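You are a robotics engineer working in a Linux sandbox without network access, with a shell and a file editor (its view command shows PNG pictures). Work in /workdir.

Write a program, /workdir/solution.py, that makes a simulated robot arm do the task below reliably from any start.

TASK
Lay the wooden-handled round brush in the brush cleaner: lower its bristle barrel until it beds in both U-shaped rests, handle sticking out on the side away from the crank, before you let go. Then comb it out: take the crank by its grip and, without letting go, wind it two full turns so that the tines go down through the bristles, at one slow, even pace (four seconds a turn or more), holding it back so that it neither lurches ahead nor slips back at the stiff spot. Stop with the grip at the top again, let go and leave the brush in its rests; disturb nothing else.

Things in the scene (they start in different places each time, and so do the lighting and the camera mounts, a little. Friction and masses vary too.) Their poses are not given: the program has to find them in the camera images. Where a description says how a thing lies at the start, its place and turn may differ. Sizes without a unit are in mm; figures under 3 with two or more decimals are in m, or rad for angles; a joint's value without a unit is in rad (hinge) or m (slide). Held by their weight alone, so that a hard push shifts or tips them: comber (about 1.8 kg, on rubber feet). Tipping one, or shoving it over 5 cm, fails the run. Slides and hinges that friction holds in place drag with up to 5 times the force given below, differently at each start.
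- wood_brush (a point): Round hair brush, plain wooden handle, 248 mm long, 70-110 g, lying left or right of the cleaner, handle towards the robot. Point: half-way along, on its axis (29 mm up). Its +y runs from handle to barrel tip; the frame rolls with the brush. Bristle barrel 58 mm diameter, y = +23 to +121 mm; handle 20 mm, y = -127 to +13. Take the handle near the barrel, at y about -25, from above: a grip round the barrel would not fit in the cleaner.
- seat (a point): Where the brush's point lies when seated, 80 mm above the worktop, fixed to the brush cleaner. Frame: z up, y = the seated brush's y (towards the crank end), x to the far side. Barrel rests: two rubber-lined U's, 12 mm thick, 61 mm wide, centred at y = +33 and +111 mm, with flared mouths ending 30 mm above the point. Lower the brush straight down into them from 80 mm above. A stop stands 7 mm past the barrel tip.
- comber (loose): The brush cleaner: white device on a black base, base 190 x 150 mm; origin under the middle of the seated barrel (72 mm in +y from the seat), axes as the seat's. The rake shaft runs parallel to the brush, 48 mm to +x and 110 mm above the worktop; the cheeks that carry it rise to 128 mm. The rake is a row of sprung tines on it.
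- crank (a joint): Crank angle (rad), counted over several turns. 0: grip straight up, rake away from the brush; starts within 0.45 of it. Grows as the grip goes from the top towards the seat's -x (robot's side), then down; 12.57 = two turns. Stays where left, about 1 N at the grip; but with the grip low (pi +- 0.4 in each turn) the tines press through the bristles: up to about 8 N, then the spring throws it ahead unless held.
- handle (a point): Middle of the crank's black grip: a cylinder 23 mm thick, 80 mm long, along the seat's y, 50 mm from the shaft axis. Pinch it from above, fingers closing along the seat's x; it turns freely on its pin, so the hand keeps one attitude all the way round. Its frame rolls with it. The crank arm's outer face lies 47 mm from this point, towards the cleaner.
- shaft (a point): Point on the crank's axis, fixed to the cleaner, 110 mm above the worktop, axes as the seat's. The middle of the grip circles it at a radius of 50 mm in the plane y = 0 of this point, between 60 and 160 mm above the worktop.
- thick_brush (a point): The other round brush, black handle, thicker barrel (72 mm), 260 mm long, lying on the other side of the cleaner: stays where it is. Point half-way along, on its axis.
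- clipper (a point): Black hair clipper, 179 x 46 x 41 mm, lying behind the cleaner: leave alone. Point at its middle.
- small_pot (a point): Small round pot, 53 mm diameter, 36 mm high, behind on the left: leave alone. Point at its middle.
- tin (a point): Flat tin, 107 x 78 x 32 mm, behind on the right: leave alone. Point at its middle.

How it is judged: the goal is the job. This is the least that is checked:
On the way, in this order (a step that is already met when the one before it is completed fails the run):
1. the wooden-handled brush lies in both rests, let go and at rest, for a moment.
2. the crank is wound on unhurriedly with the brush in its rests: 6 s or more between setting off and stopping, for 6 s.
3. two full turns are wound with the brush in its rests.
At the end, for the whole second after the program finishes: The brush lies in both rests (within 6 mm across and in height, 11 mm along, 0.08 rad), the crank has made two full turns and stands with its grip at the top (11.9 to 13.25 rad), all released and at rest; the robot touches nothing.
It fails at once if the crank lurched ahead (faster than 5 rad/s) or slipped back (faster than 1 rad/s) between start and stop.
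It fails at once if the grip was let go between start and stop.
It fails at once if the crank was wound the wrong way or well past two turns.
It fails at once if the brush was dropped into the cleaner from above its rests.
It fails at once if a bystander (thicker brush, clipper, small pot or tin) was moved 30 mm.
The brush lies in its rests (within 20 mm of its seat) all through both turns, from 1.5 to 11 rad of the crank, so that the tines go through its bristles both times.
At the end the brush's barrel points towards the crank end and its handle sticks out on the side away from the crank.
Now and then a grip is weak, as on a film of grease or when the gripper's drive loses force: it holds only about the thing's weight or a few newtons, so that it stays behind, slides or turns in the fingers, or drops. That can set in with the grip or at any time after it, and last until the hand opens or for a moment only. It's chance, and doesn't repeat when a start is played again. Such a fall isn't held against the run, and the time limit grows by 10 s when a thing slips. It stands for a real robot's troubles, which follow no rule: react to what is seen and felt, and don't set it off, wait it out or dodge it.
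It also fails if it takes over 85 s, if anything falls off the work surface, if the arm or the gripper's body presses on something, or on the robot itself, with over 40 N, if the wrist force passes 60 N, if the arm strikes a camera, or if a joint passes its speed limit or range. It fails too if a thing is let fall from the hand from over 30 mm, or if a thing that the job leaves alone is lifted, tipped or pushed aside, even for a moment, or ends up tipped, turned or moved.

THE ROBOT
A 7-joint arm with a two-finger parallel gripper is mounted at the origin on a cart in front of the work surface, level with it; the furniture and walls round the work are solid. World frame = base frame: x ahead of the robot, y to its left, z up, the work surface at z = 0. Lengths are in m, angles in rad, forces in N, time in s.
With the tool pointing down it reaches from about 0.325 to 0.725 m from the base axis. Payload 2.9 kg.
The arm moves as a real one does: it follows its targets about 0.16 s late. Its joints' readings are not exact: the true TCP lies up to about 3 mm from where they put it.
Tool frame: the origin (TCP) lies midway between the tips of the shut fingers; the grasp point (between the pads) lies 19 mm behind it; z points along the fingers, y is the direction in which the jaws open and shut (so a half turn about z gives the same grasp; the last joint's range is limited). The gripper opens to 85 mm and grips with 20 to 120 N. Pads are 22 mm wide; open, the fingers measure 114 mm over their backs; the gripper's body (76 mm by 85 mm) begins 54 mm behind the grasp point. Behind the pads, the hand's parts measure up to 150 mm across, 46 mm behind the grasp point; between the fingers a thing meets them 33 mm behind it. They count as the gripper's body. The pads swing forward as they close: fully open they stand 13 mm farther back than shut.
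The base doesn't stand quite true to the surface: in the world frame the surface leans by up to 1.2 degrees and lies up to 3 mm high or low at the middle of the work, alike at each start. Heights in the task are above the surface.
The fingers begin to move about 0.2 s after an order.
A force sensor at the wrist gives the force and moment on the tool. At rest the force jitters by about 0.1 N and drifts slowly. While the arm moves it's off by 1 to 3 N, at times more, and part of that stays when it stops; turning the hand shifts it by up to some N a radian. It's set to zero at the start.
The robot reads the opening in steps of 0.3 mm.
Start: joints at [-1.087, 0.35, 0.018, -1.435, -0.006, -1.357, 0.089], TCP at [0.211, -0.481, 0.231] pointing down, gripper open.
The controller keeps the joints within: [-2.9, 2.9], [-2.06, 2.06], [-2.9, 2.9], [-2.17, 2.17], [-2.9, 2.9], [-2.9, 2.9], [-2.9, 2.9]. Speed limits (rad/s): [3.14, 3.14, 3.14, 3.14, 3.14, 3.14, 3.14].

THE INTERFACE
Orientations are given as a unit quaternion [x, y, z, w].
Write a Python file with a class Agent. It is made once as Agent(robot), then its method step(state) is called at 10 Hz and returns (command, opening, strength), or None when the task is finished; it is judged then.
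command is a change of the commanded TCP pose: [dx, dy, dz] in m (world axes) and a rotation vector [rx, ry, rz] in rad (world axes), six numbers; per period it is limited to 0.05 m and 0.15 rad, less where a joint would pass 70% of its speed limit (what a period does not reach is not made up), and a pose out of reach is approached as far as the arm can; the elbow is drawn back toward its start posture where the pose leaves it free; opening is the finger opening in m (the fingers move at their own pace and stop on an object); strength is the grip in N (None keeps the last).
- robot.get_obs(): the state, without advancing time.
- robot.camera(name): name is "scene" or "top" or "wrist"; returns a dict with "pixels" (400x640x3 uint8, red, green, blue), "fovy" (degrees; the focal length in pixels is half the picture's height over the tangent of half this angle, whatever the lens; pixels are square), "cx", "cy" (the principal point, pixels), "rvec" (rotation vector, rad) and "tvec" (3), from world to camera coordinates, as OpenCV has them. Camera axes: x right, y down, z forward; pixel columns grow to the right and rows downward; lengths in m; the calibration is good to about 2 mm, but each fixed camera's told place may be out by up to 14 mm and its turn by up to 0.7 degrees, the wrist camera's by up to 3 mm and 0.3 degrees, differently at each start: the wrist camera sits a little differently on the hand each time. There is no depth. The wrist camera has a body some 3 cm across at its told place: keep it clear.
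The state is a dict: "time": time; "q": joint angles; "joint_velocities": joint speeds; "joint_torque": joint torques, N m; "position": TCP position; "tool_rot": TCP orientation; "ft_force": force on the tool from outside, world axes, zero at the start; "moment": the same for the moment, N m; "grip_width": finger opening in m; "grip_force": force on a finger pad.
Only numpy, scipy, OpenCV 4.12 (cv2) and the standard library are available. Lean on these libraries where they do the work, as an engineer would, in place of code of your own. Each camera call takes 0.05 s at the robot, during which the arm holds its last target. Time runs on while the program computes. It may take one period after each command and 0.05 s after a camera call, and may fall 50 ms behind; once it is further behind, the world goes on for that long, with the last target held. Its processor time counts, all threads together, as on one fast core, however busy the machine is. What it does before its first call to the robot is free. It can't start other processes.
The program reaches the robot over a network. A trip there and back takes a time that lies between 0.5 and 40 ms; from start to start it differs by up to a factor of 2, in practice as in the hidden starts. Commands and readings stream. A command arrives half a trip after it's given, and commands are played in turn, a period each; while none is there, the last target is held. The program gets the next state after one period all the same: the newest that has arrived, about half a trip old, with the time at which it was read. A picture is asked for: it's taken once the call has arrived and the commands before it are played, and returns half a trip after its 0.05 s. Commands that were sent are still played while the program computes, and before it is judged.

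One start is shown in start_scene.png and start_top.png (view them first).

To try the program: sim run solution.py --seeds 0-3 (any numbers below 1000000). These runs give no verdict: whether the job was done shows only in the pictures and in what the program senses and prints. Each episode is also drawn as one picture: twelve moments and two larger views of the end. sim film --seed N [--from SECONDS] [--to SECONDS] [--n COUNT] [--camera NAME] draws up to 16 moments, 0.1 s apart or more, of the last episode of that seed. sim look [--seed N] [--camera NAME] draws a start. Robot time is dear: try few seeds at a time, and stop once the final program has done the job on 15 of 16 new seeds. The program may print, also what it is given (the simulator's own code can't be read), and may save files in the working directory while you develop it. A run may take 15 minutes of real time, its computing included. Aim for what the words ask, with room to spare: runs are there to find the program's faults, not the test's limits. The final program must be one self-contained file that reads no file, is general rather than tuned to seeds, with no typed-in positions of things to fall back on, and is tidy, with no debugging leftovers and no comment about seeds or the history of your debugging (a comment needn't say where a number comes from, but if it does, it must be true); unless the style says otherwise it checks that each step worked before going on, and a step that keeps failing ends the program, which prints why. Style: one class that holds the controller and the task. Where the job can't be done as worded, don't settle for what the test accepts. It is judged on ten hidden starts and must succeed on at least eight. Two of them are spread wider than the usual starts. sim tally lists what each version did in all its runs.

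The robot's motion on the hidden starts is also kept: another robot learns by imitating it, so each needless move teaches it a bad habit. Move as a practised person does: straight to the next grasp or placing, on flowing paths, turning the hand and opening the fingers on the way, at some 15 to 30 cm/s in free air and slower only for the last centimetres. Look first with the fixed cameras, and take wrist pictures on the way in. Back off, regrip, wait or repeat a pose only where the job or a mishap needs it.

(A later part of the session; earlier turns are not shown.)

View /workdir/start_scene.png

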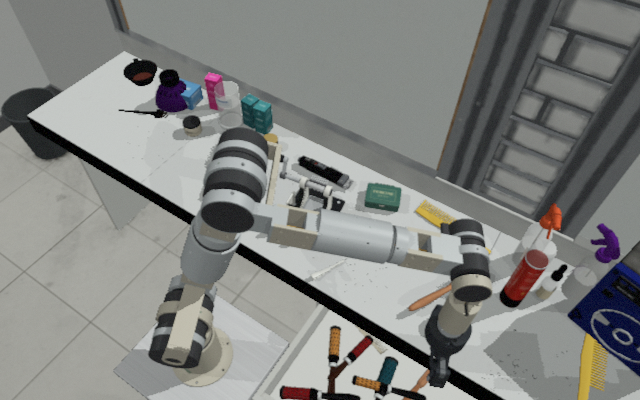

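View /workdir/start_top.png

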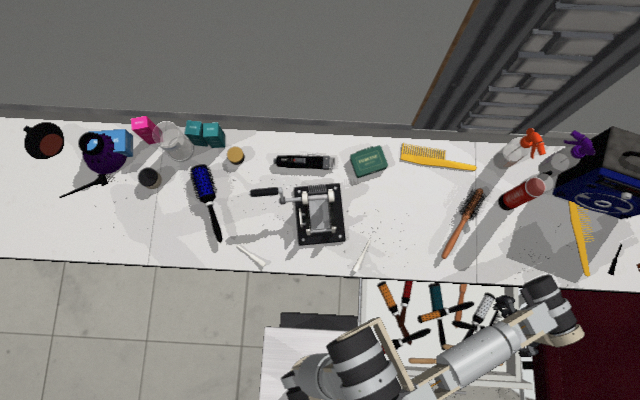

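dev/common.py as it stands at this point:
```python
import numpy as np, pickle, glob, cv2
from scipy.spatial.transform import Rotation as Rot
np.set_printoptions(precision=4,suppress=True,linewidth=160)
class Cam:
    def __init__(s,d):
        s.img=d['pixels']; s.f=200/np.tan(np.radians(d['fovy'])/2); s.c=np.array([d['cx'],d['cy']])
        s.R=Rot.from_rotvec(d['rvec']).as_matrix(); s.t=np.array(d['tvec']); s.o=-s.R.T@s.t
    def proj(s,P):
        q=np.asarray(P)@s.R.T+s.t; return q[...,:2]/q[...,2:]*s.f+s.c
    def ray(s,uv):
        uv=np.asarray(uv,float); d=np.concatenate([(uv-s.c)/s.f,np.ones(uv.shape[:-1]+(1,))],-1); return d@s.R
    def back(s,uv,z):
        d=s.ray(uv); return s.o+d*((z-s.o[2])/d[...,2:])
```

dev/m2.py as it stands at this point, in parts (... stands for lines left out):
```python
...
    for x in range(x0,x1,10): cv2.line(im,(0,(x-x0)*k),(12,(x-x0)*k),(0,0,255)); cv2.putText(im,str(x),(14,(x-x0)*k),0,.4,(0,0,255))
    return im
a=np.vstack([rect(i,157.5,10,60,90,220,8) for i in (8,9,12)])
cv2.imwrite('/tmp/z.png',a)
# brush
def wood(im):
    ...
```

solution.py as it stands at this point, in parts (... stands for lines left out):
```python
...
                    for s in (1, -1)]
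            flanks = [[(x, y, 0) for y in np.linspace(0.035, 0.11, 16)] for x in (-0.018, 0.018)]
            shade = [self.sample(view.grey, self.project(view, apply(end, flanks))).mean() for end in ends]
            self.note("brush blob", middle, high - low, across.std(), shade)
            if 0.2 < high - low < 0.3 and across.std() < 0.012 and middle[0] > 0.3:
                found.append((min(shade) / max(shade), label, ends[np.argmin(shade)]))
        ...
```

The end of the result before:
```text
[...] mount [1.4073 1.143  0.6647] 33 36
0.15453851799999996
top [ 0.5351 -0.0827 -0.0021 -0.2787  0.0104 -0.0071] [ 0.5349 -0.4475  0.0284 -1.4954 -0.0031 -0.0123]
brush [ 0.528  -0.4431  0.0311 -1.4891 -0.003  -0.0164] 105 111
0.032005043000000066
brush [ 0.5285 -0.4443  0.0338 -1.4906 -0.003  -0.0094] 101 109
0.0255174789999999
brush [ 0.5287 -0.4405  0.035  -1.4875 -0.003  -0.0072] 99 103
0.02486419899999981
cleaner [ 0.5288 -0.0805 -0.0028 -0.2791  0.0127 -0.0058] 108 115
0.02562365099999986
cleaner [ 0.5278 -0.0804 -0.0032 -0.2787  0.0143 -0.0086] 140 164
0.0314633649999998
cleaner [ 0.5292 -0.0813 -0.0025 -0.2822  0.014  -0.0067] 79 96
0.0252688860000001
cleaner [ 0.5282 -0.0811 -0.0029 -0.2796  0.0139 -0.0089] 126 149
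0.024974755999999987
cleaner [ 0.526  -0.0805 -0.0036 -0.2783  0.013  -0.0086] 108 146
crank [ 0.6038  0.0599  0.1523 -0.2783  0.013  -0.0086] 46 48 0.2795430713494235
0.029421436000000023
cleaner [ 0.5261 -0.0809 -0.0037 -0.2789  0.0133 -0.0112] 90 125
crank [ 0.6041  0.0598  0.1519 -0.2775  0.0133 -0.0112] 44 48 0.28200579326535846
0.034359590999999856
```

```bash
cd /workdir; cat > dev/go.sh <<'E'
#!/bin/bash
cd /workdir; cat solution.py dev/harness_tail.py $2 > dev/logged.py; sim run dev/logged.py --seeds $1
E
chmod +x dev/go.sh; cat > dev/show.py <<'E'
from common import *
import sys
fs=sorted(glob.glob('data/run_*')); f=fs[int(sys.argv[1])]; log,shots,notes=pickle.load(open(f,'rb'))
fmt=lambda v:(np.r_[v[:3,3]*1000,Rot.from_matrix(v[:3,:3]).as_euler('ZYX',degrees=True)].round(1) if getattr(v,'shape',0)==(4,4) else v)
if 'n' in sys.argv[2]:
    for t,tag,a,i,px in notes:
        if tag!='brush blob': print(round(t,2),tag,*map(fmt,a))
if 'l' in sys.argv[2]:
    t0,t1=(map(float,sys.argv[3:5]) if len(sys.argv)>3 else (0,999))
    for l in log:
        s=l['st']
        if t0<=s['time']<=t1: print('%.2f'%s['time'],(l['lead'][:3]*1000).round(0),(s['position']*1000).round(1),(l['trim'][:3]*1000).round(1),s['ft_force'].round(1),s['moment'].round(2),'w%.1f f%.0f cpu%.0f'%(s['grip_width']*1000,s['grip_force'],l['cpu']*1000))
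if 'p' in sys.argv[2]:
    ims=[]
    for i,(t,n,d,st) in enumerate(shots):
        im=d['pixels'][:,:,::-1].copy()
        for _,tag,a,j,px in notes:
            if j==i and px is not None:
                for p in px: cv2.circle(im,tuple(np.clip(np.round(p),-999,999).astype(int).tolist()),1,(0,255,0) if 'clea' in tag else (255,255,0),-1)
        cv2.putText(im,'%.1f'%t,(5,20),0,.7,(0,0,255),2); ims.append(im)
    if len(sys.argv)>3 and 'l' not in sys.argv[2]: ims=ims[int(sys.argv[3]):int(sys.argv[4])]
    while len(ims)%3: ims.append(0*ims[0])
    cv2.imwrite('/tmp/z.png',np.vstack([np.hstack(ims[i:i+3]) for i in range(0,len(ims),3)]))
E
dev/go.sh 0; cd dev; python3 show.py -1 nlp
```

View /tmp/z.png

```text
seed 0: ran (24.72 s, 0.11 s of it while the program computed)
  peaks (forces smoothed over 0.04 s; joint_speed as a share of its limit): {'wrist_N': 13.4, 'joint_speed': 0.42}
seed 0 drawn, picture: /workdir/pics/film_4_0.png
1 run
0.0 cleaner match 0.64039 [np.float64(0.5350000000000004), np.float64(-0.0799999999999994), np.float64(-0.3141592653589793)]
0.0 mount [1.3722 1.1265 0.663 ] 33 36
1.32 brush [ 528.6 -443.1   30.8  -85.2   -0.2   -1. ] 92 93
1.77 brush [ 528.3 -443.2   32.1  -85.4   -0.2   -0.9] 105 113
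2.23 brush [ 528.8 -444.1   34.3  -85.4   -0.2   -0.4] 105 109
3.67 held [ 528.6 -442.4   35.4  -86.6   -0.2   -1.1] 35 38 [ 24.5   0.7 -19.5  91.3   0.2 179.3]
4.23 held [ 525.8 -444.9   83.9  -86.    -0.2   -7.3] 34 39 [ 22.9  -0.  -14.5  90.4   0.1 173.4]
5.38 held [ 516.9 -233.   189.   -35.5    0.3   -3.3] 32 40 [ 22.6  -0.1 -14.4  90.2   0.1 172.4]
5.38 cleaner [529.5 -80.4  -2.1 -16.    0.6  -0.4] 23 24
5.64 held [ 515.4 -177.4  190.3  -22.2    0.4   -5.1] 31 40 [ 22.2  -0.1 -14.3  90.1   0.1 169.4]
5.64 cleaner [529.4 -81.1  -2.1 -16.    0.6  -0.4] 48 48
5.89 held [ 513.1 -152.9  179.3  -16.6    0.2   -3. ] 35 40 [ 22.7  -0.  -15.   90.2   0.1 170.2]
5.89 cleaner [529.4 -81.3  -2.1 -16.    0.8  -0.4] 78 81
6.04 held [ 512.9 -148.1  163.8  -15.9    0.2   -2.6] 29 40 [ 22.5  -0.  -15.2  90.4   0.1 169.4]
6.04 cleaner [529.5 -81.5  -2.2 -16.1   0.9  -0.4] 86 89
9.3 cleaner [526.7 -80.6  -3.5 -16.    0.9  -0.4] 79 115
9.3 brush [ 538.  -150.6   77.2  -16.1    0.8   -0.4] 0 36
9.55 cleaner [525.9 -80.6  -3.6 -16.1   0.8  -0.5] 47 83
9.55 crank [603.8  59.7 152.4 -16.    0.8  -0.5] 43 48 0.2858156447446903
9.91 cleaner [525.6 -81.5  -4.8 -16.    0.9  -0.6] 44 67
9.91 crank [603.4  59.1 151.5 -15.9   0.9  -0.6] 37 48 0.2900591984149695
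23.36 cleaner [526.6 -67.4  -8.4 -15.3   1.   -0.6] 33 92
23.36 crank [610.   57.2 152.4 -15.9   0.9  -0.6] 7 48 0.14913163959237044
0.00 [ 240. -478.  226.] [ 212.3 -480.7  228.2] [0. 0. 0.] [0. 0. 0.] [-0.   -0.   -0.01] w85.5 f0 cpu170
0.32 [ 267. -475.  223.] [ 212.3 -480.9  228.3] [-0.  0. -0.] [-0.7 -0.2 -0. ] [-0.01  0.05 -0.  ] w85.5 f0 cpu0
0.42 [ 294. -472.  221.] [ 214.8 -481.5  229.6] [ 0.   0.2 -0.3] [-1.4 -0.3 -0.3] [-0.02  0.06  0.  ] w85.5 f0 cpu0
0.52 [ 321. -469.  219.] [ 224.1 -480.7  230.3] [ 0.1  0.3 -0.6] [-1.   0.1 -0.3] [-0.02  0.07  0.  ] w84.9 f0 cpu0
0.62 [ 349. -466.  216.] [ 240.  -478.5  228.8] [ 0.1  0.4 -0.7] [-2.   0.9 -0.2] [ 0.04  0.11 -0.  ] w84.9 f0 cpu0
0.72 [ 376. -463.  214.] [ 263.3 -476.1  226.6] [ 0.2  0.4 -0.8] [-1.5 -0.6 -0.2] [0.   0.03 0.01] w84.9 f0 cpu0
0.82 [ 403. -460.  211.] [ 290.7 -472.8  224. ] [ 0.2  0.4 -0.9] [-2.  -0.1  0.5] [-0.    0.03  0.  ] w84.9 f0 cpu0
0.92 [ 430. -457.  209.] [ 320.2 -468.6  221.4] [ 0.1  0.4 -1. ] [-0.5 -0.5 -1.3] [-0.    0.01  0.  ] w84.9 f0 cpu0
1.02 [ 458. -455.  206.] [ 347.4 -465.5  218.9] [ 0.1  0.3 -1.1] [ 0.4  0.3 -0.2] [0.01 0.01 0.  ] w84.9 f0 cpu0
1.12 [ 485. -452.  204.] [ 373.5 -463.3  216.5] [ 0.1  0.3 -1.2] [-1.4  0.5 -0.2] [-0.01  0.04  0.01] w84.9 f0 cpu0
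1.22 [ 512. -449.  202.] [ 400.4 -460.6  214.1] [ 0.1  0.3 -1.2] [ 0.3  0.2 -0.8] [0.   0.01 0.  ] w84.9 f0 cpu0
1.32 [ 510. -448.  182.] [ 427.4 -457.9  211.6] [ 0.1  0.3 -1.3] [-1.7  0.1 -0.6] [ 0.    0.03 -0.  ] w84.9 f0 cpu34
1.47 [ 509. -447.  163.] [ 463.2 -453.1  207.7] [ 0.2  0.3 -1.4] [-0.5 -0.1 -0. ] [0.   0.01 0.  ] w84.9 f0 cpu0
1.57 [ 507. -446.  144.] [ 481.4 -450.5  202.9] [ 0.1  0.3 -1.4] [-1.   0.   0.3] [0.01 0.01 0.03] w84.9 f0 cpu0
1.67 [ 505. -445.  124.] [ 494.7 -448.   193.8] [ 0.2  0.1 -1.4] [-0.  -0.3  0.3] [0.02 0.01 0.01] w72.8 f0 cpu0
1.77 [ 505. -445.  105.] [ 503.8 -446.5  181.5] [ 0.4  0.  -1.3] [-0.6  1.1 -1. ] [0.02 0.01 0.  ] w58.5 f0 cpu33
1.93 [ 504. -445.   85.] [ 509.7 -444.5  161. ] [ 0.3 -0.1 -1.8] [0.4 0.5 0.3] [ 0.05 -0.   -0.01] w54.9 f0 cpu0
2.02 [ 504. -445.   65.] [ 507.9 -446.   145.7] [ 0.3 -0.1 -1.8] [-0.3  0.3 -0.3] [ 0.03  0.01 -0.  ] w54.9 f0 cpu0
2.12 [ 504. -445.   46.] [ 504.9 -448.4  127.6] [ 0.3  0.1 -1.9] [-1.2  0.1  0. ] [0.01 0.02 0.  ] w54.9 f0 cpu0
2.23 [ 504. -446.   36.] [ 501.3 -451.5  108.4] [ 0.5  0.4 -2. ] [-2.2 -1.4  0.2] [-0.07  0.08  0.01] w54.9 f0 cpu41
2.38 [ 504. -446.   27.] [ 501.2 -450.3   83.8] [ 0.7  0.7 -2.3] [-1.2 -0.5  0.1] [0.   0.01 0.01] w54.9 f0 cpu1
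2.48 [ 504. -446.   17.] [ 501.3 -449.7   69. ] [ 0.8  1.  -2.4] [-1.   0.1 -0.3] [0.01 0.01 0.01] w54.9 f0 cpu0
2.58 [ 504. -446.   17.] [ 501.3 -449.2   54.1] [ 1.1  1.3 -2.5] [-1.  -0.4  0.1] [0.   0.02 0.01] w54.9 f0 cpu1
2.67 [ 504. -446.   17.] [ 501.6 -447.7   40.6] [ 1.3  1.6 -2.8] [-0.6  0.1 -0.7] [0.02 0.03 0.01] w54.9 f0 cpu1
2.77 [ 504. -446.   17.] [ 502.3 -446.5   30.9] [ 1.5  1.7 -3.1] [-0.4  0.1 -1. ] [0.01 0.03 0.01] w54.9 f0 cpu0
2.88 [ 504. -446.   17.] [ 502.9 -445.6   24.3] [ 1.7  1.6 -3.4] [-0.6 -0.4 -0.4] [-0.    0.03  0.  ] w54.9 f0 cpu0
2.98 [ 504. -446.   17.] [ 503.3 -445.1   20.2] [ 1.8  1.4 -3.8] [-0.6 -0.1 -0.3] [0.01 0.03 0.01] w54.9 f0 cpu0
3.08 [ 504. -446.   17.] [ 503.5 -444.8   18.2] [ 1.8  1.4 -3.8] [-0.3  0.1 -0.1] [0.   0.02 0.  ] w54.9 f0 cpu0
3.17 [ 504. -446.   17.] [ 503.3 -444.3   16.9] [ 1.8  1.4 -3.8] [-0.6 -0.3 -0.4] [0.01 0.02 0.01] w54.9 f0 cpu0
3.27 [ 504. -446.   17.] [ 503.3 -443.4   16. ] [ 1.8  1.4 -3.8] [-0.6 -0.2  0. ] [-0.02  0.02  0.01] w54.9 f0 cpu0
3.38 [ 504. -446.   17.] [ 503.7 -442.2   15.3] [ 1.8  1.4 -3.8] [-1.  -0.5 -0.3] [-0.01  0.04  0.  ] w41.9 f0 cpu0
3.48 [ 504. -446.   17.] [ 505.  -441.3   15.4] [ 1.8  1.4 -3.8] [-0.7 -0.1 -0.2] [-0.01  0.01  0.01] w26.7 f0 cpu0
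3.58 [ 504. -446.   17.] [ 504.8 -442.5   16.1] [ 1.8  1.4 -3.8] [-0.4 -0.3 -0.5] [-0.01  0.01  0.  ] w17.5 f78 cpu0
3.67 [ 504. -446.   45.] [ 504.  -443.7   16.2] [ 1.7  0.8 -3.4] [-1.  -0.1 -0.8] [0.02 0.03 0.02] w17.5 f78 cpu17
3.83 [ 504. -446.   72.] [ 504.1 -444.6   16.9] [ 1.6  0.4 -3.3] [-0.8 -0.2 -0.7] [-0.    0.07  0.01] w19.0 f23 cpu0
3.93 [ 504. -446.   99.] [ 503.9 -444.8   18.7] [ 1.6  0.1 -3. ] [-0.8 -0.1 -1.3] [-0.02 -0.01  0.01] w19.0 f22 cpu0
4.03 [ 504. -446.  127.] [ 502.6 -444.3   27. ] [ 1.7 -0.  -2.8] [-1.2  0.3 -1.4] [ 0.01  0.03 -0.01] w19.0 f22 cpu0
4.13 [ 504. -446.  154.] [ 502.9 -445.4   45.9] [ 1.8 -0.1 -2.8] [-0.6 -1.8 -1.6] [-0.01  0.07 -0.01] w17.5 f78 cpu0
4.23 [ 504. -421.  156.] [ 502.8 -446.7   69.7] [ 1.8 -0.  -2.8] [-0.7 -1.  -0.9] [-0.02  0.09  0.  ] w17.5 f78 cpu16
4.38 [ 504. -396.  158.] [ 502.1 -448.   102.7] [ 1.8  0.  -2.6] [-1.7 -0.2 -1.1] [-0.05  0.1  -0.  ] w17.5 f78 cpu0
4.48 [ 504. -371.  160.] [ 501.7 -443.5  120.3] [ 1.9  0.  -2.5] [-0.9 -0.4 -1.4] [-0.05  0.09 -0.01] w17.5 f78 cpu0
4.58 [ 504. -345.  162.] [ 503.7 -434.8  139.4] [ 1.9  0.  -2.5] [-0.4 -1.1 -0.1] [-0.06  0.08 -0.01] w17.5 f78 cpu0
4.68 [ 505. -320.  164.] [ 504.8 -420.1  152.2] [ 1.9  0.  -2.5] [-0.5 -2.6  0.1] [-0.09  0.04 -0.01] w17.5 f78 cpu1
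4.78 [ 505. -295.  166.] [ 502.6 -398.8  158.4] [ 1.9  0.  -2.5] [-1.4 -0.9 -1. ] [-0.03  0.13  0.  ] w17.5 f78 cpu0
4.88 [ 505. -270.  168.] [ 502.2 -376.1  162. ] [ 2.   0.1 -2.6] [-0.3 -1.2 -0.3] [-0.05  0.1   0.01] w17.5 f78 cpu0
4.98 [ 505. -245.  170.] [ 502.6 -351.4  164.7] [ 2.1  0.3 -2.7] [ 0.2 -0.7 -0.2] [-0.08  0.11  0.01] w17.5 f78 cpu0
5.08 [ 505. -219.  172.] [ 503.2 -326.2  166.9] [ 2.1  0.4 -2.8] [-0.8 -0.5 -2. ] [-0.06  0.11 -0.  ] w17.5 f78 cpu0
5.18 [ 505. -194.  174.] [ 503.6 -301.   169. ] [ 2.2  0.5 -2.9] [-1.  -2.1 -1.5] [-0.1   0.11  0.01] w17.5 f78 cpu0
5.28 [ 505. -169.  176.] [ 504.  -275.7  171. ] [ 2.2  0.6 -3. ] [-0.2 -1.2 -1.3] [-0.11  0.1   0.02] w17.5 f78 cpu0
5.38 [ 505. -169.  161.] [ 504.5 -250.5  173. ] [ 2.2  0.7 -3.1] [-1.  -0.2 -1. ] [-0.12  0.1   0.01] w17.5 f78 cpu37
5.54 [ 505. -169.  146.] [ 506.8 -214.3  175.3] [ 2.1  1.  -3.2] [-0.7 -0.3  0. ] [-0.13  0.06  0.  ] w17.5 f78 cpu0
5.64 [ 505. -169.  133.] [ 507.6 -196.5  173.9] [ 2.   0.8 -3.3] [-1.3 -0.2 -0.5] [-0.1   0.07  0.01] w17.5 f78 cpu35
5.79 [ 506. -169.  120.] [ 506.9 -180.   168. ] [ 1.9  1.1 -3.5] [-0.5 -0.9 -0.1] [-0.13  0.08  0.02] w17.5 f78 cpu0
5.89 [ 506. -170.  100.] [ 507.2 -172.8  161.7] [ 1.7  1.1 -3.6] [-0.9 -1.1  0.1] [-0.14  0.07  0.02] w17.5 f78 cpu34
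6.04 [ 505. -170.   93.] [ 507.4 -167.5  146.6] [ 1.5  1.  -4. ] [-0.2 -0.6 -0.1] [-0.16  0.08 -0.  ] w17.5 f78 cpu39
6.20 [ 505. -170.   87.] [ 505.9 -169.   129.1] [ 1.5  1.  -4.3] [-0.5 -0.8 -0.2] [-0.19  0.05  0.01] w17.5 f78 cpu0
6.30 [ 505. -170.   80.] [ 504.8 -171.7  117.6] [ 1.5  1.2 -4.2] [-1.2 -1.  -0.8] [-0.2   0.08  0.01] w17.5 f78 cpu0
6.40 [ 505. -170.   74.] [ 504.  -173.3  105.6] [ 1.7  1.6 -4. ] [-1.  -1.1 -1.4] [-0.24  0.08  0.02] w17.5 f78 cpu1
6.50 [ 505. -170.   67.] [ 504.6 -171.4   95.2] [ 1.8  1.7 -3.9] [-1.4 -0.8 -1.4] [-0.2   0.07  0.01] w17.5 f78 cpu0
6.60 [ 505. -170.   65.] [ 505.  -170.1   87.1] [ 1.9  1.7 -3.8] [-0.9 -0.9 -1.1] [-0.22  0.07  0.02] w17.5 f78 cpu0
6.70 [ 505. -170.   63.] [ 505.3 -169.2   80.2] [ 1.9  1.6 -3.6] [ 0.  -0.5 -0.8] [-0.2   0.05 -0.01] w17.5 f78 cpu0
6.80 [ 505. -170.   61.] [ 505.5 -168.7   74.4] [ 1.9  1.3 -3.5] [-1.2 -0.7 -1.2] [-0.23  0.07  0.02] w17.5 f79 cpu1
6.90 [ 505. -170.   59.] [ 505.5 -168.6   69.7] [ 1.8  1.  -3.4] [-1.2 -0.6 -0.3] [-0.23  0.05  0.02] w17.5 f79 cpu0
7.00 [ 505. -170.   57.] [ 505.6 -168.7   66.1] [ 1.8  0.7 -3.4] [-0.8 -0.5 -1. ] [-0.23  0.07  0.02] w17.5 f79 cpu0
7.10 [ 505. -170.   55.] [ 505.5 -169.    63.5] [ 1.7  0.4 -3.4] [-0.7 -0.4 -0.7] [-0.22  0.1   0.01] w17.5 f79 cpu0
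7.20 [ 505. -170.   53.] [ 505.7 -169.4   61.3] [ 1.6  0.3 -3.3] [-0.7 -0.4 -0.9] [-0.21  0.07  0.01] w17.5 f79 cpu0
7.30 [ 505. -170.   60.] [ 505.5 -169.6   59.7] [ 1.5  0.2 -3.3] [-0.6 -0.9  3.3] [0.1  0.05 0.01] w17.5 f79 cpu0
7.40 [ 505. -170.   60.] [ 505.3 -169.8   58.7] [ 1.5  0.2 -3.3] [-0.3 -1.1  5.9] [ 0.28 -0.09 -0.01] w17.5 f79 cpu1
7.50 [ 505. -170.   60.] [ 505.2 -169.8   58.7] [ 1.5  0.2 -3.3] [-0.4 -1.2  6.2] [ 0.27 -0.12 -0.01] w17.5 f79 cpu0
7.60 [ 505. -170.   60.] [ 505.  -169.8   58.6] [ 1.5  0.2 -3.3] [ 0.4 -1.6  6. ] [ 0.17 -0.27 -0.07] w17.5 f80 cpu0
7.70 [ 505. -170.   60.] [ 505.  -169.7   59. ] [ 1.5  0.2 -3.3] [ 1.1 -1.2  4.7] [ 0.12 -0.24 -0.07] w17.5 f79 cpu0
7.80 [ 505. -170.   85.] [ 503.1 -169.1   58.8] [ 2.  -0.1 -3.1] [-0.7 -0.3 -0.2] [-0.13  0.07  0.  ] w30.6 f0 cpu0
7.90 [ 505. -170.  111.] [ 503.7 -169.3   60.1] [ 2.3 -0.3 -3.2] [-0.5 -0.3  0.1] [-0.13  0.03  0.  ] w45.7 f0 cpu1
8.00 [ 505. -170.  137.] [ 503.6 -169.3   62.8] [ 2.6 -0.4 -3.3] [-0.9 -0.7 -1.1] [-0.14  0.03 -0.  ] w54.9 f0 cpu0
8.10 [ 505. -170.  163.] [ 504.2 -169.7   72.9] [ 2.7 -0.4 -3.5] [-0.6 -0.5 -0.5] [-0.13  0.04  0.01] w54.9 f0 cpu1
8.20 [ 505. -170.  189.] [ 505.3 -170.1   90. ] [ 2.7 -0.4 -3.6] [-1.3 -0.4 -0.4] [-0.14  0.06  0.02] w54.9 f0 cpu0
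8.30 [ 517. -147.  192.] [ 505.9 -170.4  111.8] [ 2.6 -0.4 -3.7] [-0.2 -1.  -0.3] [-0.14  0.05  0.02] w54.9 f0 cpu0
8.40 [ 529. -124.  196.] [ 506.7 -170.4  135.6] [ 2.6 -0.4 -3.8] [-0.9 -1.4  0.8] [-0.16  0.05  0.02] w54.9 f0 cpu0
8.50 [ 541. -101.  199.] [ 509.  -166.4  157.1] [ 2.5 -0.5 -3.7] [-0.9 -1.1  0.3] [-0.17  0.05  0.01] w54.9 f0 cpu1
8.60 [553. -78. 203.] [ 513.5 -157.1  174.2] [ 2.3 -0.6 -3.6] [-0.6 -1.8 -0.2] [-0.17  0.06  0.02] w54.9 f0 cpu0
8.70 [564. -55. 206.] [ 520.2 -144.4  186.2] [ 2.2 -0.7 -3.5] [-1.2 -2.3  0.8] [-0.17  0.08  0.01] w54.9 f0 cpu0
8.80 [576. -32. 210.] [ 529.9 -125.   193.6] [ 2.1 -0.7 -3.5] [-0.3 -0.7 -0.9] [-0.13  0.04 -0.  ] w54.9 f0 cpu0
8.90 [588.  -9. 213.] [ 541.3 -103.1  201.5] [ 2.  -0.7 -3.6] [-0.8 -1.6  0.2] [-0.12  0.05  0.  ] w54.9 f0 cpu0
9.00 [600.  14. 217.] [552.9 -80.5 206.4] [ 2.  -0.7 -3.7] [-1.  -1.5  0.7] [-0.09  0.06  0.01] w54.9 f0 cpu0
9.10 [612.  37. 220.] [564.5 -57.6 210.2] [ 2.  -0.7 -3.8] [-1.2 -1.1 -0.2] [-0.08  0.04  0.  ] w54.9 f0 cpu0
9.20 [624.  60. 224.] [576.2 -34.7 213.8] [ 1.9 -0.7 -4. ] [-0.5 -1.5 -0.4] [-0.08  0.04 -0.  ] w54.9 f0 cpu0
9.30 [622.  60. 213.] [588.1 -11.7 217.2] [ 1.9 -0.7 -4.1] [-0.9 -1.1 -0.6] [-0.04  0.03  0.01] w54.9 f0 cpu40
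9.45 [620.  61. 202.] [602.8  23.4 220.9] [ 2.  -0.7 -4.2] [-0.3 -1.1  0.7] [-0.08  0.    0.01] w54.9 f0 cpu0
9.55 [615.  62. 195.] [609.9  42.9 221.4] [ 1.9 -1.3 -4.4] [-0.4  0.7 -0.1] [ 0.06  0.03 -0.01] w54.9 f0 cpu36
9.71 [611.  63. 188.] [617.3  56.6 217.7] [ 2.1 -1.5 -4.6] [-0.7 -1.  -0. ] [-0.04  0.02  0.01] w54.9 f0 cpu0
9.81 [606.  65. 180.] [617.9  60.7 212.8] [ 2.4 -2.  -4.7] [-1.  -0.8 -0.4] [-0.01  0.04  0.02] w54.9 f0 cpu0
9.91 [605.  64. 171.] [619.9  61.6 207.3] [ 2.3 -2.1 -5. ] [-0.2 -0.2  0.4] [-0.01 -0.02  0.02] w54.9 f0 cpu33
10.06 [605.  64. 162.] [615.9  59.5 195. ] [ 2.  -1.7 -5.4] [-0.4  0.1  0.4] [-0.01  0.02  0.01] w54.9 f0 cpu0
10.16 [605.  64. 153.] [612.7  58.3 186.2] [ 1.8 -1.  -5.1] [-0.8 -0.  -0.4] [-0.02  0.02  0.02] w54.9 f0 cpu0
10.26 [605.  64. 143.] [609.7  56.8 177.3] [ 1.6 -0.  -4.6] [-1.3 -0.5 -0.5] [-0.01  0.01  0.01] w54.9 f0 cpu0
10.36 [604.  64. 134.] [607.3  55.9 169.7] [ 1.4  1.1 -4.3] [-0.7 -1.6 -0.1] [-0.03  0.01  0.02] w54.9 f0 cpu0
10.46 [604.  64. 134.] [606.2  59.  163.2] [ 1.3  1.9 -4.4] [-0.5 -0.7 -0.5] [-0.03  0.02 -0.01] w54.9 f0 cpu1
10.56 [604.  64. 134.] [605.7  64.2 155.9] [ 1.2  1.9 -4.8] [-0.4 -0.9  0.2] [-0.02  0.02 -0.  ] w54.9 f0 cpu0
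10.66 [604.  64. 134.] [604.7  68.8 147.6] [ 1.2  1.  -5.2] [-0.2 -1.2  0.2] [-0.02  0.03  0.01] w54.9 f0 cpu0
10.76 [604.  64. 134.] [604.   71.  141.1] [ 1.3 -0.4 -5.6] [-1.2 -0.9  0.3] [-0.02  0.04  0.  ] w54.9 f0 cpu1
10.86 [604.  64. 134.] [603.8  69.9 136.9] [ 1.5 -1.9 -6. ] [-1.  -0.7 -0.2] [-0.    0.02  0.01] w54.9 f0 cpu0
10.96 [604.  64. 134.] [604.1  65.7 134.8] [ 1.6 -2.4 -6.2] [-0.2 -0.6 -0.5] [0.   0.01 0.01] w54.9 f0 cpu0
11.06 [604.  64. 134.] [604.5  61.  133.8] [ 1.6 -1.7 -6.1] [-0.4 -0.6  0. ] [0.   0.02 0.02] w54.9 f0 cpu0
11.16 [604.  64. 134.] [604.5  56.8 133.4] [ 1.6  0.1 -6. ] [-1.  -0.9 -0.1] [-0.05  0.02  0.01] w54.9 f0 cpu0
11.26 [604.  64. 134.] [604.3  57.9 132.9] [ 1.6  1.5 -5.7] [-1.  -1.4 -0. ] [-0.06  0.02  0.02] w54.9 f0 cpu0
11.36 [604.  64. 134.] [603.9  62.7 132.5] [ 1.6  1.5 -5.7] [-0.8 -0.8 -0.2] [-0.01  0.    0.01] w54.9 f0 cpu0
11.46 [604.  64. 134.] [603.3  66.  132.3] [ 1.6  1.5 -5.7] [-0.4 -0.8 -0.3] [-0.01  0.    0.01] w54.9 f0 cpu0
11.56 [604.  64. 134.] [602.9  67.6 132.1] [ 1.6  1.5 -5.7] [-0.8 -0.6  0.1] [-0.01  0.02 -0.  ] w54.9 f0 cpu0
11.66 [604.  64. 134.] [602.6  67.5 131.9] [ 1.6  1.5 -5.7] [-0.6 -0.6  0.1] [-0.    0.02  0.01] w41.9 f0 cpu0
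11.76 [604.  64. 134.] [603.5  66.4 132.3] [ 1.6  1.5 -5.7] [ 3.5 -0.5 -1.1] [ 0.04 -0.59  0.03] w26.7 f1 cpu0
11.86 [604.  64. 134.] [604.5  66.2 133. ] [ 1.6  1.5 -5.7] [ 1.2  0.6 -0.2] [ 0.17 -0.29 -0.01] w20.8 f78 cpu0
11.96 [599.  65. 132.] [604.6  66.3 133. ] [ 1.6  1.5 -5.7] [ 0.9  0.1 -0.7] [ 0.1  -0.2  -0.04] w20.8 f78 cpu0
12.06 [593.  67. 129.] [604.5  66.2 133. ] [ 1.6  1.6 -5.8] [ 1.6  0.4 -1. ] [ 0.15 -0.32  0.  ] w20.8 f78 cpu0
12.16 [588.  68. 126.] [604.4  66.2 133.1] [ 1.6  1.6 -5.9] [ 2.7  0.2 -1.5] [ 0.11 -0.54  0.02] w20.8 f78 cpu0
12.26 [584.  70. 121.] [603.8  66.6 132.1] [ 1.5  1.9 -5. ] [1.1 1.9 8.3] [ 0.25 -0.2   0.02] w20.8 f79 cpu0
12.36 [580.  71. 117.] [599.2  67.9 130.2] [ 1.1  1.9 -4.2] [-0.5  0.4  8.4] [ 0.04  0.08 -0.07] w20.8 f79 cpu1
12.46 [576.  72. 111.] [593.6  69.3 127.4] [ 0.8  2.  -3.6] [-1.2  0.2  6.4] [ 0.05  0.08 -0.07] w20.8 f79 cpu0
12.56 [573.  72. 106.] [588.9  70.5 124.1] [ 0.5  2.  -3.2] [-0.4  0.   4.5] [-0.   -0.01 -0.06] w20.8 f79 cpu0
12.66 [571.  73. 100.] [584.8  71.6 120.5] [ 0.2  2.  -3. ] [ 0.3 -0.5  3.5] [ 0.   -0.13  0.  ] w20.8 f79 cpu0
12.76 [570.  73.  94.] [580.9  72.5 116.5] [ 0.3  2.  -3.1] [3.5 0.  0.6] [ 0.07 -0.73  0.01] w20.8 f78 cpu0
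12.86 [569.  73.  87.] [577.3  73.3 112.1] [ 0.6  2.1 -3.2] [4.4 0.1 0.1] [ 0.12 -0.89  0.02] w20.8 f78 cpu0
12.96 [569.  73.  81.] [574.5  74.  107.2] [ 0.8  2.1 -3.3] [ 4.7 -0.2  0.9] [ 0.09 -0.89  0.02] w20.8 f78 cpu0
13.06 [570.  73.  75.] [572.7  74.4 102.8] [ 1.1  2.1 -3.4] [4.4 0.1 1.3] [ 0.07 -0.83  0.02] w20.8 f78 cpu0
13.16 [572.  72.  69.] [571.7  74.7  99.1] [ 1.3  2.1 -3.4] [ 3.5 -0.   2.5] [ 0.05 -0.66  0.01] w20.8 f78 cpu0
13.26 [575.  72.  63.] [570.4  75.   92.5] [ 1.4  2.1 -3.4] [1.2 0.1 2.3] [ 0.04 -0.34  0.01] w20.8 f78 cpu0
13.36 [578.  71.  58.] [569.8  75.   85. ] [ 1.3  2.  -3.4] [ 0.1 -0.3  2.6] [ 0.03 -0.07  0.03] w20.8 f78 cpu0
13.46 [581.  70.  53.] [570.3  74.7  77.8] [ 1.2  2.  -3.4] [-1.2  0.1  3. ] [0.04 0.06 0.  ] w20.8 f79 cpu1
13.56 [586.  68.  48.] [571.6  74.3  71.2] [ 1.1  1.9 -3.5] [-0.9 -0.5  2.6] [-0.03  0.05  0.02] w20.8 f79 cpu0
13.66 [591.  67.  44.] [573.8  73.5  64.5] [ 1.4  1.8 -3.3] [ 2.  -0.4  3.8] [ 0.03 -0.42  0.09] w20.8 f79 cpu0
13.76 [596.  65.  41.] [576.5  72.7  59. ] [ 1.7  1.7 -3.1] [ 2.2 -0.4  4.7] [-0.03 -0.45  0.11] w20.8 f79 cpu0
13.86 [601.  64.  39.] [579.8  71.7  54.1] [ 1.9  1.6 -2.9] [-0.  -0.5  4.4] [-0.03 -0.15  0.11] w20.8 f79 cpu0
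13.96 [607.  62.  37.] [583.7  70.5  49.6] [ 1.9  1.4 -2.8] [-2.  -0.   3.8] [0.07 0.1  0.11] w20.8 f79 cpu0
14.06 [613.  60.  36.] [587.7  69.4  46. ] [ 1.9  1.2 -2.8] [-3.4 -0.8  2. ] [-0.19  0.47  0.  ] w20.8 f79 cpu0
14.16 [619.  59.  36.] [593.1  67.8  42.4] [ 1.7  1.2 -3. ] [-4.7  0.4 -1.1] [ 0.12  0.7  -0.01] w20.8 f78 cpu0
14.26 [625.  57.  37.] [599.2  66.1  39.7] [ 1.5  1.  -3.4] [-5.3 -0.6 -3.2] [ 0.04  0.78 -0.  ] w20.8 f78 cpu1
14.36 [631.  55.  38.] [605.4  64.2  38.5] [ 1.4  0.8 -3.6] [-7.1  0.5 -1. ] [ 0.18  1.13 -0.36] w20.8 f79 cpu0
14.46 [637.  53.  40.] [610.6  62.6  37.8] [ 1.4  0.6 -3.5] [-9.6  1.   1.3] [ 0.26  1.55 -0.72] w20.8 f80 cpu0
14.56 [642.  52.  43.] [615.9  60.9  37.2] [ 1.3  0.4 -3.3] [-10.7   1.3   1.1] [ 0.3   1.76 -1.  ] w20.8 f80 cpu0
14.66 [647.  51.  47.] [621.4  59.1  37.4] [ 1.3  0.2 -3.2] [-10.3   1.5  -1.8] [ 0.34  1.6  -1.32] w20.8 f81 cpu0
14.76 [652.  49.  51.] [627.5  57.1  38. ] [ 1.3  0.1 -3.5] [-6.7  1.1 -6.2] [ 0.3   1.02 -1.36] w20.8 f81 cpu0
14.86 [656.  48.  56.] [632.9  54.8  39.9] [ 1.4 -0.1 -3.7] [-7.7  1.1 -6.8] [ 0.42  1.1  -1.46] w20.8 f81 cpu0
14.96 [659.  47.  61.] [638.3  52.3  42.4] [ 1.4 -0.2 -3.7] [-7.4  1.4 -6.8] [ 0.56  1.04 -1.45] w20.8 f81 cpu0
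15.06 [662.  47.  67.] [643.4  49.7  45.6] [ 1.4 -0.3 -3.7] [-7.3  1.4 -7.5] [ 0.71  0.99 -1.37] w20.8 f81 cpu0
15.16 [664.  46.  73.] [647.8  47.   49.3] [ 1.3 -0.3 -3.7] [-7.3  1.4 -8.9] [ 0.84  0.89 -1.32] w20.8 f81 cpu0
15.26 [665.  46.  79.] [652.1  44.1  53.8] [ 1.3 -0.6 -3.7] [ -6.1  -0.7 -10.2] [ 0.78  0.69 -1.1 ] w20.8 f80 cpu0
15.36 [665.  46.  85.] [656.   42.7  59. ] [ 1.3 -0.9 -3.8] [ -3.8  -1.6 -11. ] [ 0.75  0.33 -0.6 ] w20.8 f80 cpu0
15.46 [665.  46.  92.] [659.1  41.2  65.4] [ 1.2 -1.2 -3.8] [ -4.7  -2.1 -10.5] [ 0.55  0.5  -0.74] w20.8 f81 cpu0
15.56 [664.  46.  98.] [661.4  41.9  71. ] [ 0.9 -1.6 -3.7] [ -4.4  -3.2 -10.4] [ 0.41  0.48 -0.62] w20.8 f81 cpu0
15.66 [662.  47. 104.] [662.5  42.9  75.3] [ 0.6 -1.9 -3.7] [ -3.1  -2.5 -10.8] [ 0.46  0.4  -0.62] w20.8 f80 cpu0
15.76 [660.  48. 110.] [662.3  42.5  80.8] [ 0.1 -2.2 -3.7] [ -3.8  -3.3 -12. ] [ 0.38  0.45 -0.53] w20.8 f79 cpu0
15.86 [656.  49. 115.] [662.8  42.3  89.1] [-0.4 -2.5 -3.7] [ -3.3  -3.4 -11.3] [ 0.38  0.28 -0.4 ] w20.8 f79 cpu0
15.96 [653.  50. 120.] [662.5  42.7  97.3] [-0.9 -2.7 -3.9] [ -1.3  -2.3 -12. ] [ 0.5   0.04 -0.24] w20.8 f79 cpu0
16.06 [648.  51. 124.] [661.3  43.  105. ] [-1.4 -2.9 -4. ] [ -1.6  -2.7 -11. ] [ 0.51 -0.03 -0.08] w20.8 f79 cpu0
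16.16 [643.  53. 128.] [660.4  44.7 112.9] [-2.1 -3.1 -4.4] [ -1.5  -3.2 -11.5] [ 0.6  -0.05 -0.04] w20.8 f79 cpu0
16.26 [638.  54. 131.] [655.1  48.5 117.5] [-2.8 -3.  -4.9] [ -3.4  -0.4 -10.6] [ 0.92  0.43 -0.5 ] w20.8 f79 cpu0
16.36 [632.  56. 133.] [649.8  50.5 121.8] [-3.5 -3.  -5.5] [-3.9  0.6 -8.1] [ 0.95  0.63 -0.7 ] w20.8 f80 cpu0
16.46 [626.  58. 135.] [644.5  52.1 126.2] [-3.8 -3.  -5.9] [-2.1 -0.9 -4.9] [ 0.39  0.31 -0.61] w20.8 f80 cpu0
16.56 [620.  59. 136.] [639.4  52.4 129.9] [-4.  -3.1 -6.2] [-1.  -0.5 -4. ] [ 0.35  0.01 -0.25] w20.8 f79 cpu0
16.66 [614.  61. 136.] [634.9  52.3 132.3] [-4.1 -3.  -6.4] [ 0.7  0.5 -2.9] [ 0.39 -0.29  0.01] w20.8 f79 cpu0
16.76 [608.  63. 135.] [629.   53.5 133.7] [-4.2 -3.  -6.5] [ 3.1 -0.1 -2.9] [ 0.   -0.76  0.51] w20.8 f79 cpu0
16.86 [602.  64. 133.] [622.8  55.6 134.6] [-4.2 -3.  -6.6] [ 5.  -1.  -2.9] [-0.28 -1.09  0.96] w20.8 f80 cpu0
16.96 [597.  66. 131.] [616.7  57.3 135. ] [-4.2 -3.  -6.9] [ 4.7 -0.8 -3.6] [-0.34 -1.09  1.05] w20.8 f80 cpu0
17.06 [591.  67. 128.] [611.1  57.7 135.1] [-4.2 -3.  -7.2] [ 5.5 -1.4 -2.9] [-0.42 -1.19  1.13] w20.8 f80 cpu0
17.16 [587.  69. 124.] [605.  59. 134.] [-4.1 -3.  -7.5] [ 4.6 -0.7 -3. ] [-0.5  -1.07  1.09] w20.8 f80 cpu0
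17.26 [582.  70. 120.] [599.4  60.6 132.4] [-4.  -3.  -7.8] [ 5.  -1.  -2.5] [-0.54 -1.1   1.13] w20.8 f80 cpu0
17.36 [578.  71. 115.] [594.3  62.4 130.3] [-3.9 -3.  -8. ] [ 5.4 -0.6 -1.6] [-0.58 -1.16  1.19] w20.8 f80 cpu0
17.46 [575.  72. 109.] [589.5  64.2 127.4] [-3.7 -2.9 -8.2] [ 5.8  0.3 -0.6] [-0.64 -1.19  1.28] w20.8 f80 cpu0
17.56 [573.  73. 104.] [585.3  66.  124.1] [-3.5 -2.6 -8.4] [6.3 1.8 0.1] [-0.72 -1.16  1.3 ] w20.8 f80 cpu0
17.66 [571.  73.  98.] [580.4  68.2 119.2] [-3.3 -2.3 -8.5] [4.9 2.7 0.4] [-0.22 -1.    0.89] w20.8 f83 cpu0
17.76 [570.  73.  91.] [577.1  70.5 114.4] [-3.  -2.  -8.6] [4.9 2.7 0.1] [-0.13 -1.    1.01] w20.8 f85 cpu0
17.86 [569.  73.  85.] [573.8  72.7 108.8] [-2.7 -1.6 -8.8] [5.5 4.  0.4] [-0.11 -1.    1.11] w20.8 f86 cpu0
17.96 [570.  73.  79.] [571.6  74.7 103.9] [-2.3 -1.2 -8.9] [5.5 4.1 0.9] [-0.07 -1.03  1.12] w20.8 f87 cpu0
18.06 [571.  73.  73.] [570.7  76.4 100. ] [-1.9 -0.7 -8.9] [6.  4.5 0.6] [ 0.17 -1.08  1.12] w20.8 f88 cpu0
18.16 [573.  72.  67.] [570.9  78.4  95.9] [-1.3 -0.1 -9. ] [6.4 6.5 1.8] [ 0.52 -1.16  1.16] w20.8 f87 cpu0
18.26 [576.  71.  61.] [571.2  80.5  90.2] [-0.8  0.6 -9. ] [5.8 7.1 3.1] [ 0.74 -1.04  1.07] w20.8 f88 cpu0
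18.36 [579.  70.  56.] [571.7  82.   83.8] [-0.4  1.5 -9. ] [5.1 8.9 3.6] [ 0.86 -0.84  1.03] w20.8 f88 cpu0
18.46 [583.  69.  51.] [572.7  82.4  77.5] [ 0.   2.1 -8.9] [3.7 7.2 3.4] [ 0.63 -0.65  1.19] w20.8 f87 cpu0
18.56 [587.  68.  47.] [574.2  82.   71. ] [ 0.6  2.8 -8.8] [5.3 6.8 5.2] [ 0.59 -0.99  1.25] w20.8 f87 cpu0
18.66 [592.  66.  43.] [576.4  81.7  65.1] [ 1.3  3.2 -8.4] [6.4 4.9 5.4] [ 0.24 -1.06  1.24] w20.8 f87 cpu0
18.76 [598.  65.  40.] [579.3  81.1  59.8] [ 1.9  3.6 -8.1] [4.5 4.7 6.1] [ 0.23 -0.76  1.22] w20.8 f87 cpu0
18.86 [603.  63.  38.] [582.7  80.5  55. ] [ 2.4  4.1 -7.8] [3.1 5.7 5.4] [ 0.34 -0.47  1.28] w20.8 f88 cpu0
18.96 [609.  61.  37.] [586.8  79.7  50.6] [ 2.8  4.6 -7.5] [1.3 6.6 4.4] [ 0.59 -0.16  1.25] w20.8 f87 cpu0
19.06 [615.  60.  36.] [592.3  78.3  47. ] [ 3.   5.  -7.3] [0.1 4.8 4.2] [0.27 0.02 1.03] w20.8 f86 cpu0
19.16 [621.  58.  36.] [597.7  76.8  44.1] [ 3.2  5.3 -7. ] [-1.2  4.8  3.9] [0.22 0.18 0.88] w20.8 f84 cpu0
19.26 [627.  56.  37.] [602.8  75.4  41.9] [ 3.4  5.7 -6.8] [-1.5  5.1  3.1] [0.18 0.23 0.71] w20.8 f83 cpu0
19.36 [633.  55.  39.] [607.6  73.9  40.4] [ 3.5  6.  -6.6] [-2.3  4.1  1.2] [0.07 0.4  0.51] w20.8 f82 cpu0
19.46 [639.  53.  41.] [612.9  71.7  39.8] [ 3.6  6.2 -6.3] [-4.4  3.6  3.5] [-0.01  0.8   0.25] w20.8 f79 cpu0
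19.56 [644.  51.  44.] [617.8  69.7  39.7] [ 3.6  6.2 -5.8] [-5.7  2.5  2.9] [-0.14  1.1   0.  ] w20.8 f79 cpu0
19.66 [649.  50.  48.] [623.1  67.4  40. ] [ 3.6  6.3 -5.7] [-5.9  2.7 -1.2] [-0.19  1.04 -0.51] w20.8 f78 cpu1
19.76 [653.  49.  53.] [628.1  65.1  41.1] [ 3.5  6.2 -5.7] [-6.7  1.2 -2.8] [-0.29  1.19 -0.9 ] w20.8 f78 cpu0
19.86 [657.  48.  58.] [632.9  62.9  43.2] [ 3.4  6.  -5.6] [-7.7  0.5 -4.1] [-0.27  1.34 -1.2 ] w20.8 f79 cpu0
19.96 [660.  47.  63.] [637.7  60.7  46. ] [ 3.3  5.9 -5.4] [-7.9  1.  -4. ] [-0.07  1.38 -1.42] w20.8 f79 cpu0
20.06 [663.  46.  69.] [642.4  58.2  49.5] [ 3.1  5.8 -5.3] [-7.7  1.5 -5.6] [ 0.16  1.33 -1.52] w20.8 f79 cpu0
20.16 [664.  46.  75.] [646.8  55.4  53.9] [ 2.9  5.8 -5.1] [-7.1  0.8 -6. ] [ 0.34  1.17 -1.46] w20.8 f79 cpu0
20.26 [665.  46.  81.] [650.8  52.4  58.8] [ 2.7  5.5 -5. ] [-6.1 -0.7 -7.4] [ 0.31  0.96 -1.26] w20.8 f79 cpu1
20.36 [665.  46.  88.] [654.2  51.1  64. ] [ 2.5  5.3 -5. ] [-5.9 -1.5 -9.5] [ 0.45  0.7  -0.91] w20.8 f79 cpu0
20.46 [665.  46.  94.] [658.5  50.6  69.7] [ 2.2  5.  -4.9] [ -4.9  -1.7 -10.4] [ 0.77  0.42 -0.77] w20.8 f79 cpu1
20.56 [663.  47. 100.] [662.4  50.1  75.7] [ 2.1  4.6 -4.9] [ -2.5  -2.8 -11.3] [ 0.61  0.14 -0.36] w20.8 f79 cpu0
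20.66 [661.  47. 106.] [663.2  49.5  80. ] [ 1.8  4.2 -4.9] [ -3.4  -3.9 -11. ] [ 0.21  0.3  -0.34] w20.8 f79 cpu0
20.76 [659.  48. 112.] [663.2  49.6  82.9] [ 1.3  3.9 -4.9] [ -3.   -3.7 -12.2] [ 0.38  0.15 -0.24] w20.8 f79 cpu0
20.86 [655.  49. 117.] [662.2  49.9  88. ] [ 0.7  3.5 -5. ] [ -3.7  -4.2 -11. ] [ 0.18  0.34 -0.34] w20.8 f79 cpu0
20.96 [651.  50. 122.] [662.1  49.9  96.4] [ 0.2  3.2 -5.1] [ -1.2  -3.7 -11.2] [ 0.23 -0.   -0.09] w20.8 f79 cpu0
21.06 [646.  52. 126.] [661.5  49.6 105.1] [-0.4  3.  -5.3] [ -1.6  -3.3 -12.1] [ 0.32  0.04 -0.15] w20.8 f79 cpu0
21.16 [641.  53. 129.] [660.3  50.1 113.2] [-1.1  2.9 -5.7] [ -1.6  -2.4 -11.3] [ 0.81  0.04 -0.2 ] w20.8 f79 cpu0
21.26 [636.  55. 132.] [654.5  53.6 117.5] [-1.8  2.9 -6.2] [ -3.4  -0.2 -10. ] [ 0.92  0.57 -0.63] w20.8 f80 cpu0
21.36 [630.  56. 134.] [649.3  56.3 122.1] [-2.3  2.9 -6.8] [-4.   0.1 -6.2] [ 0.56  0.62 -0.71] w20.8 f80 cpu0
21.46 [624.  58. 135.] [644.1  56.2 126.8] [-2.6  3.  -7.1] [-1.4  0.4 -4.5] [ 0.58  0.12 -0.43] w20.8 f80 cpu0
21.56 [618.  60. 136.] [640.1  56.1 129.6] [-2.7  3.  -7.4] [ 1.  -0.2 -3.9] [ 0.39 -0.32 -0.11] w20.8 f79 cpu0
21.66 [618.  60. 136.] [634.   57.6 131.6] [-2.8  3.  -7.6] [ 1.3  0.2 -3.7] [ 0.17 -0.37  0.12] w20.8 f79 cpu0
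21.76 [618.  60. 136.] [628.3  59.  132.9] [-2.8  3.1 -7.6] [ 3.5 -0.2 -2.7] [-0.06 -0.8   0.63] w20.8 f79 cpu0
21.86 [618.  60. 136.] [623.   60.7 133.7] [-2.8  3.1 -7.6] [ 4.4 -1.3 -2.9] [-0.31 -0.98  0.91] w20.8 f80 cpu0
21.96 [618.  60. 136.] [618.9  62.4 133.9] [-2.9  3.1 -7.7] [ 4.5 -0.1 -3.6] [-0.34 -1.    0.99] w20.8 f80 cpu0
22.06 [618.  60. 136.] [616.   64.5 133.9] [-2.9  3.1 -7.8] [ 4.1 -1.7 -3.9] [-0.67 -0.94  1.05] w20.8 f80 cpu0
22.16 [618.  60. 136.] [615.   65.3 133.9] [-2.9  3.1 -7.8] [ 4.9 -1.1 -3. ] [-0.61 -1.07  1.14] w20.8 f80 cpu0
22.26 [618.  60. 136.] [614.8  65.2 134. ] [-2.9  3.1 -7.8] [ 5.5 -1.  -2.9] [-0.59 -1.18  1.18] w20.8 f80 cpu1
22.36 [618.  60. 136.] [614.8  65.2 134. ] [-2.9  3.1 -7.8] [ 5.6 -0.8 -2.7] [-0.59 -1.19  1.17] w20.8 f80 cpu0
22.46 [619.  60. 156.] [611.9  66.6 133.2] [-1.4  1.4 -7.1] [-0.6  0.6 -0.4] [ 0.05 -0.01  0.01] w34.2 f0 cpu0
22.56 [619.  60. 176.] [612.2  64.9 133.2] [ 0.1  0.2 -6.5] [-0.3 -0.9  0.1] [-0.02  0.    0.01] w49.0 f0 cpu0
22.66 [619.  60. 196.] [611.1  62.4 135. ] [ 1.6 -0.3 -5.9] [-1.3 -0.6 -0.8] [-0.03  0.03  0.02] w54.9 f0 cpu0
22.76 [620.  60. 216.] [613.6  58.8 144. ] [ 2.2 -0.2 -5.8] [-1.  -0.7  0.2] [-0.01  0.03  0.  ] w54.9 f0 cpu0
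22.86 [620.  60. 216.] [616.4  56.8 157.9] [ 2.2 -0.2 -5.8] [ 0.2 -0.4 -0.7] [-0.03  0.01  0.  ] w54.9 f0 cpu0
22.96 [620.  60. 216.] [618.   58.  174.7] [ 2.2 -0.2 -5.8] [-1.3 -0.2 -0.4] [-0.01  0.02  0.02] w54.9 f0 cpu0
23.06 [620.  60. 216.] [618.9  57.8 190.5] [ 2.2 -0.2 -5.8] [-1.2 -1.1  1. ] [-0.02  0.02  0.02] w54.9 f0 cpu0
23.16 [620.  60. 216.] [619.3  57.9 202.7] [ 2.2 -0.2 -5.8] [-1.1 -0.2  0.4] [-0.02  0.01  0.  ] w54.9 f0 cpu0
23.26 [620.  60. 216.] [619.7  58.5 210.2] [ 2.2 -0.2 -5.8] [-0.9 -0.5  0.8] [-0.    0.03  0.02] w54.9 f0 cpu0
23.36 [620.  60. 216.] [619.9  58.9 213.2] [ 2.2 -0.2 -5.8] [-0.6 -0.5  0.1] [-0.01  0.02 -0.  ] w54.9 f0 cpu41
```

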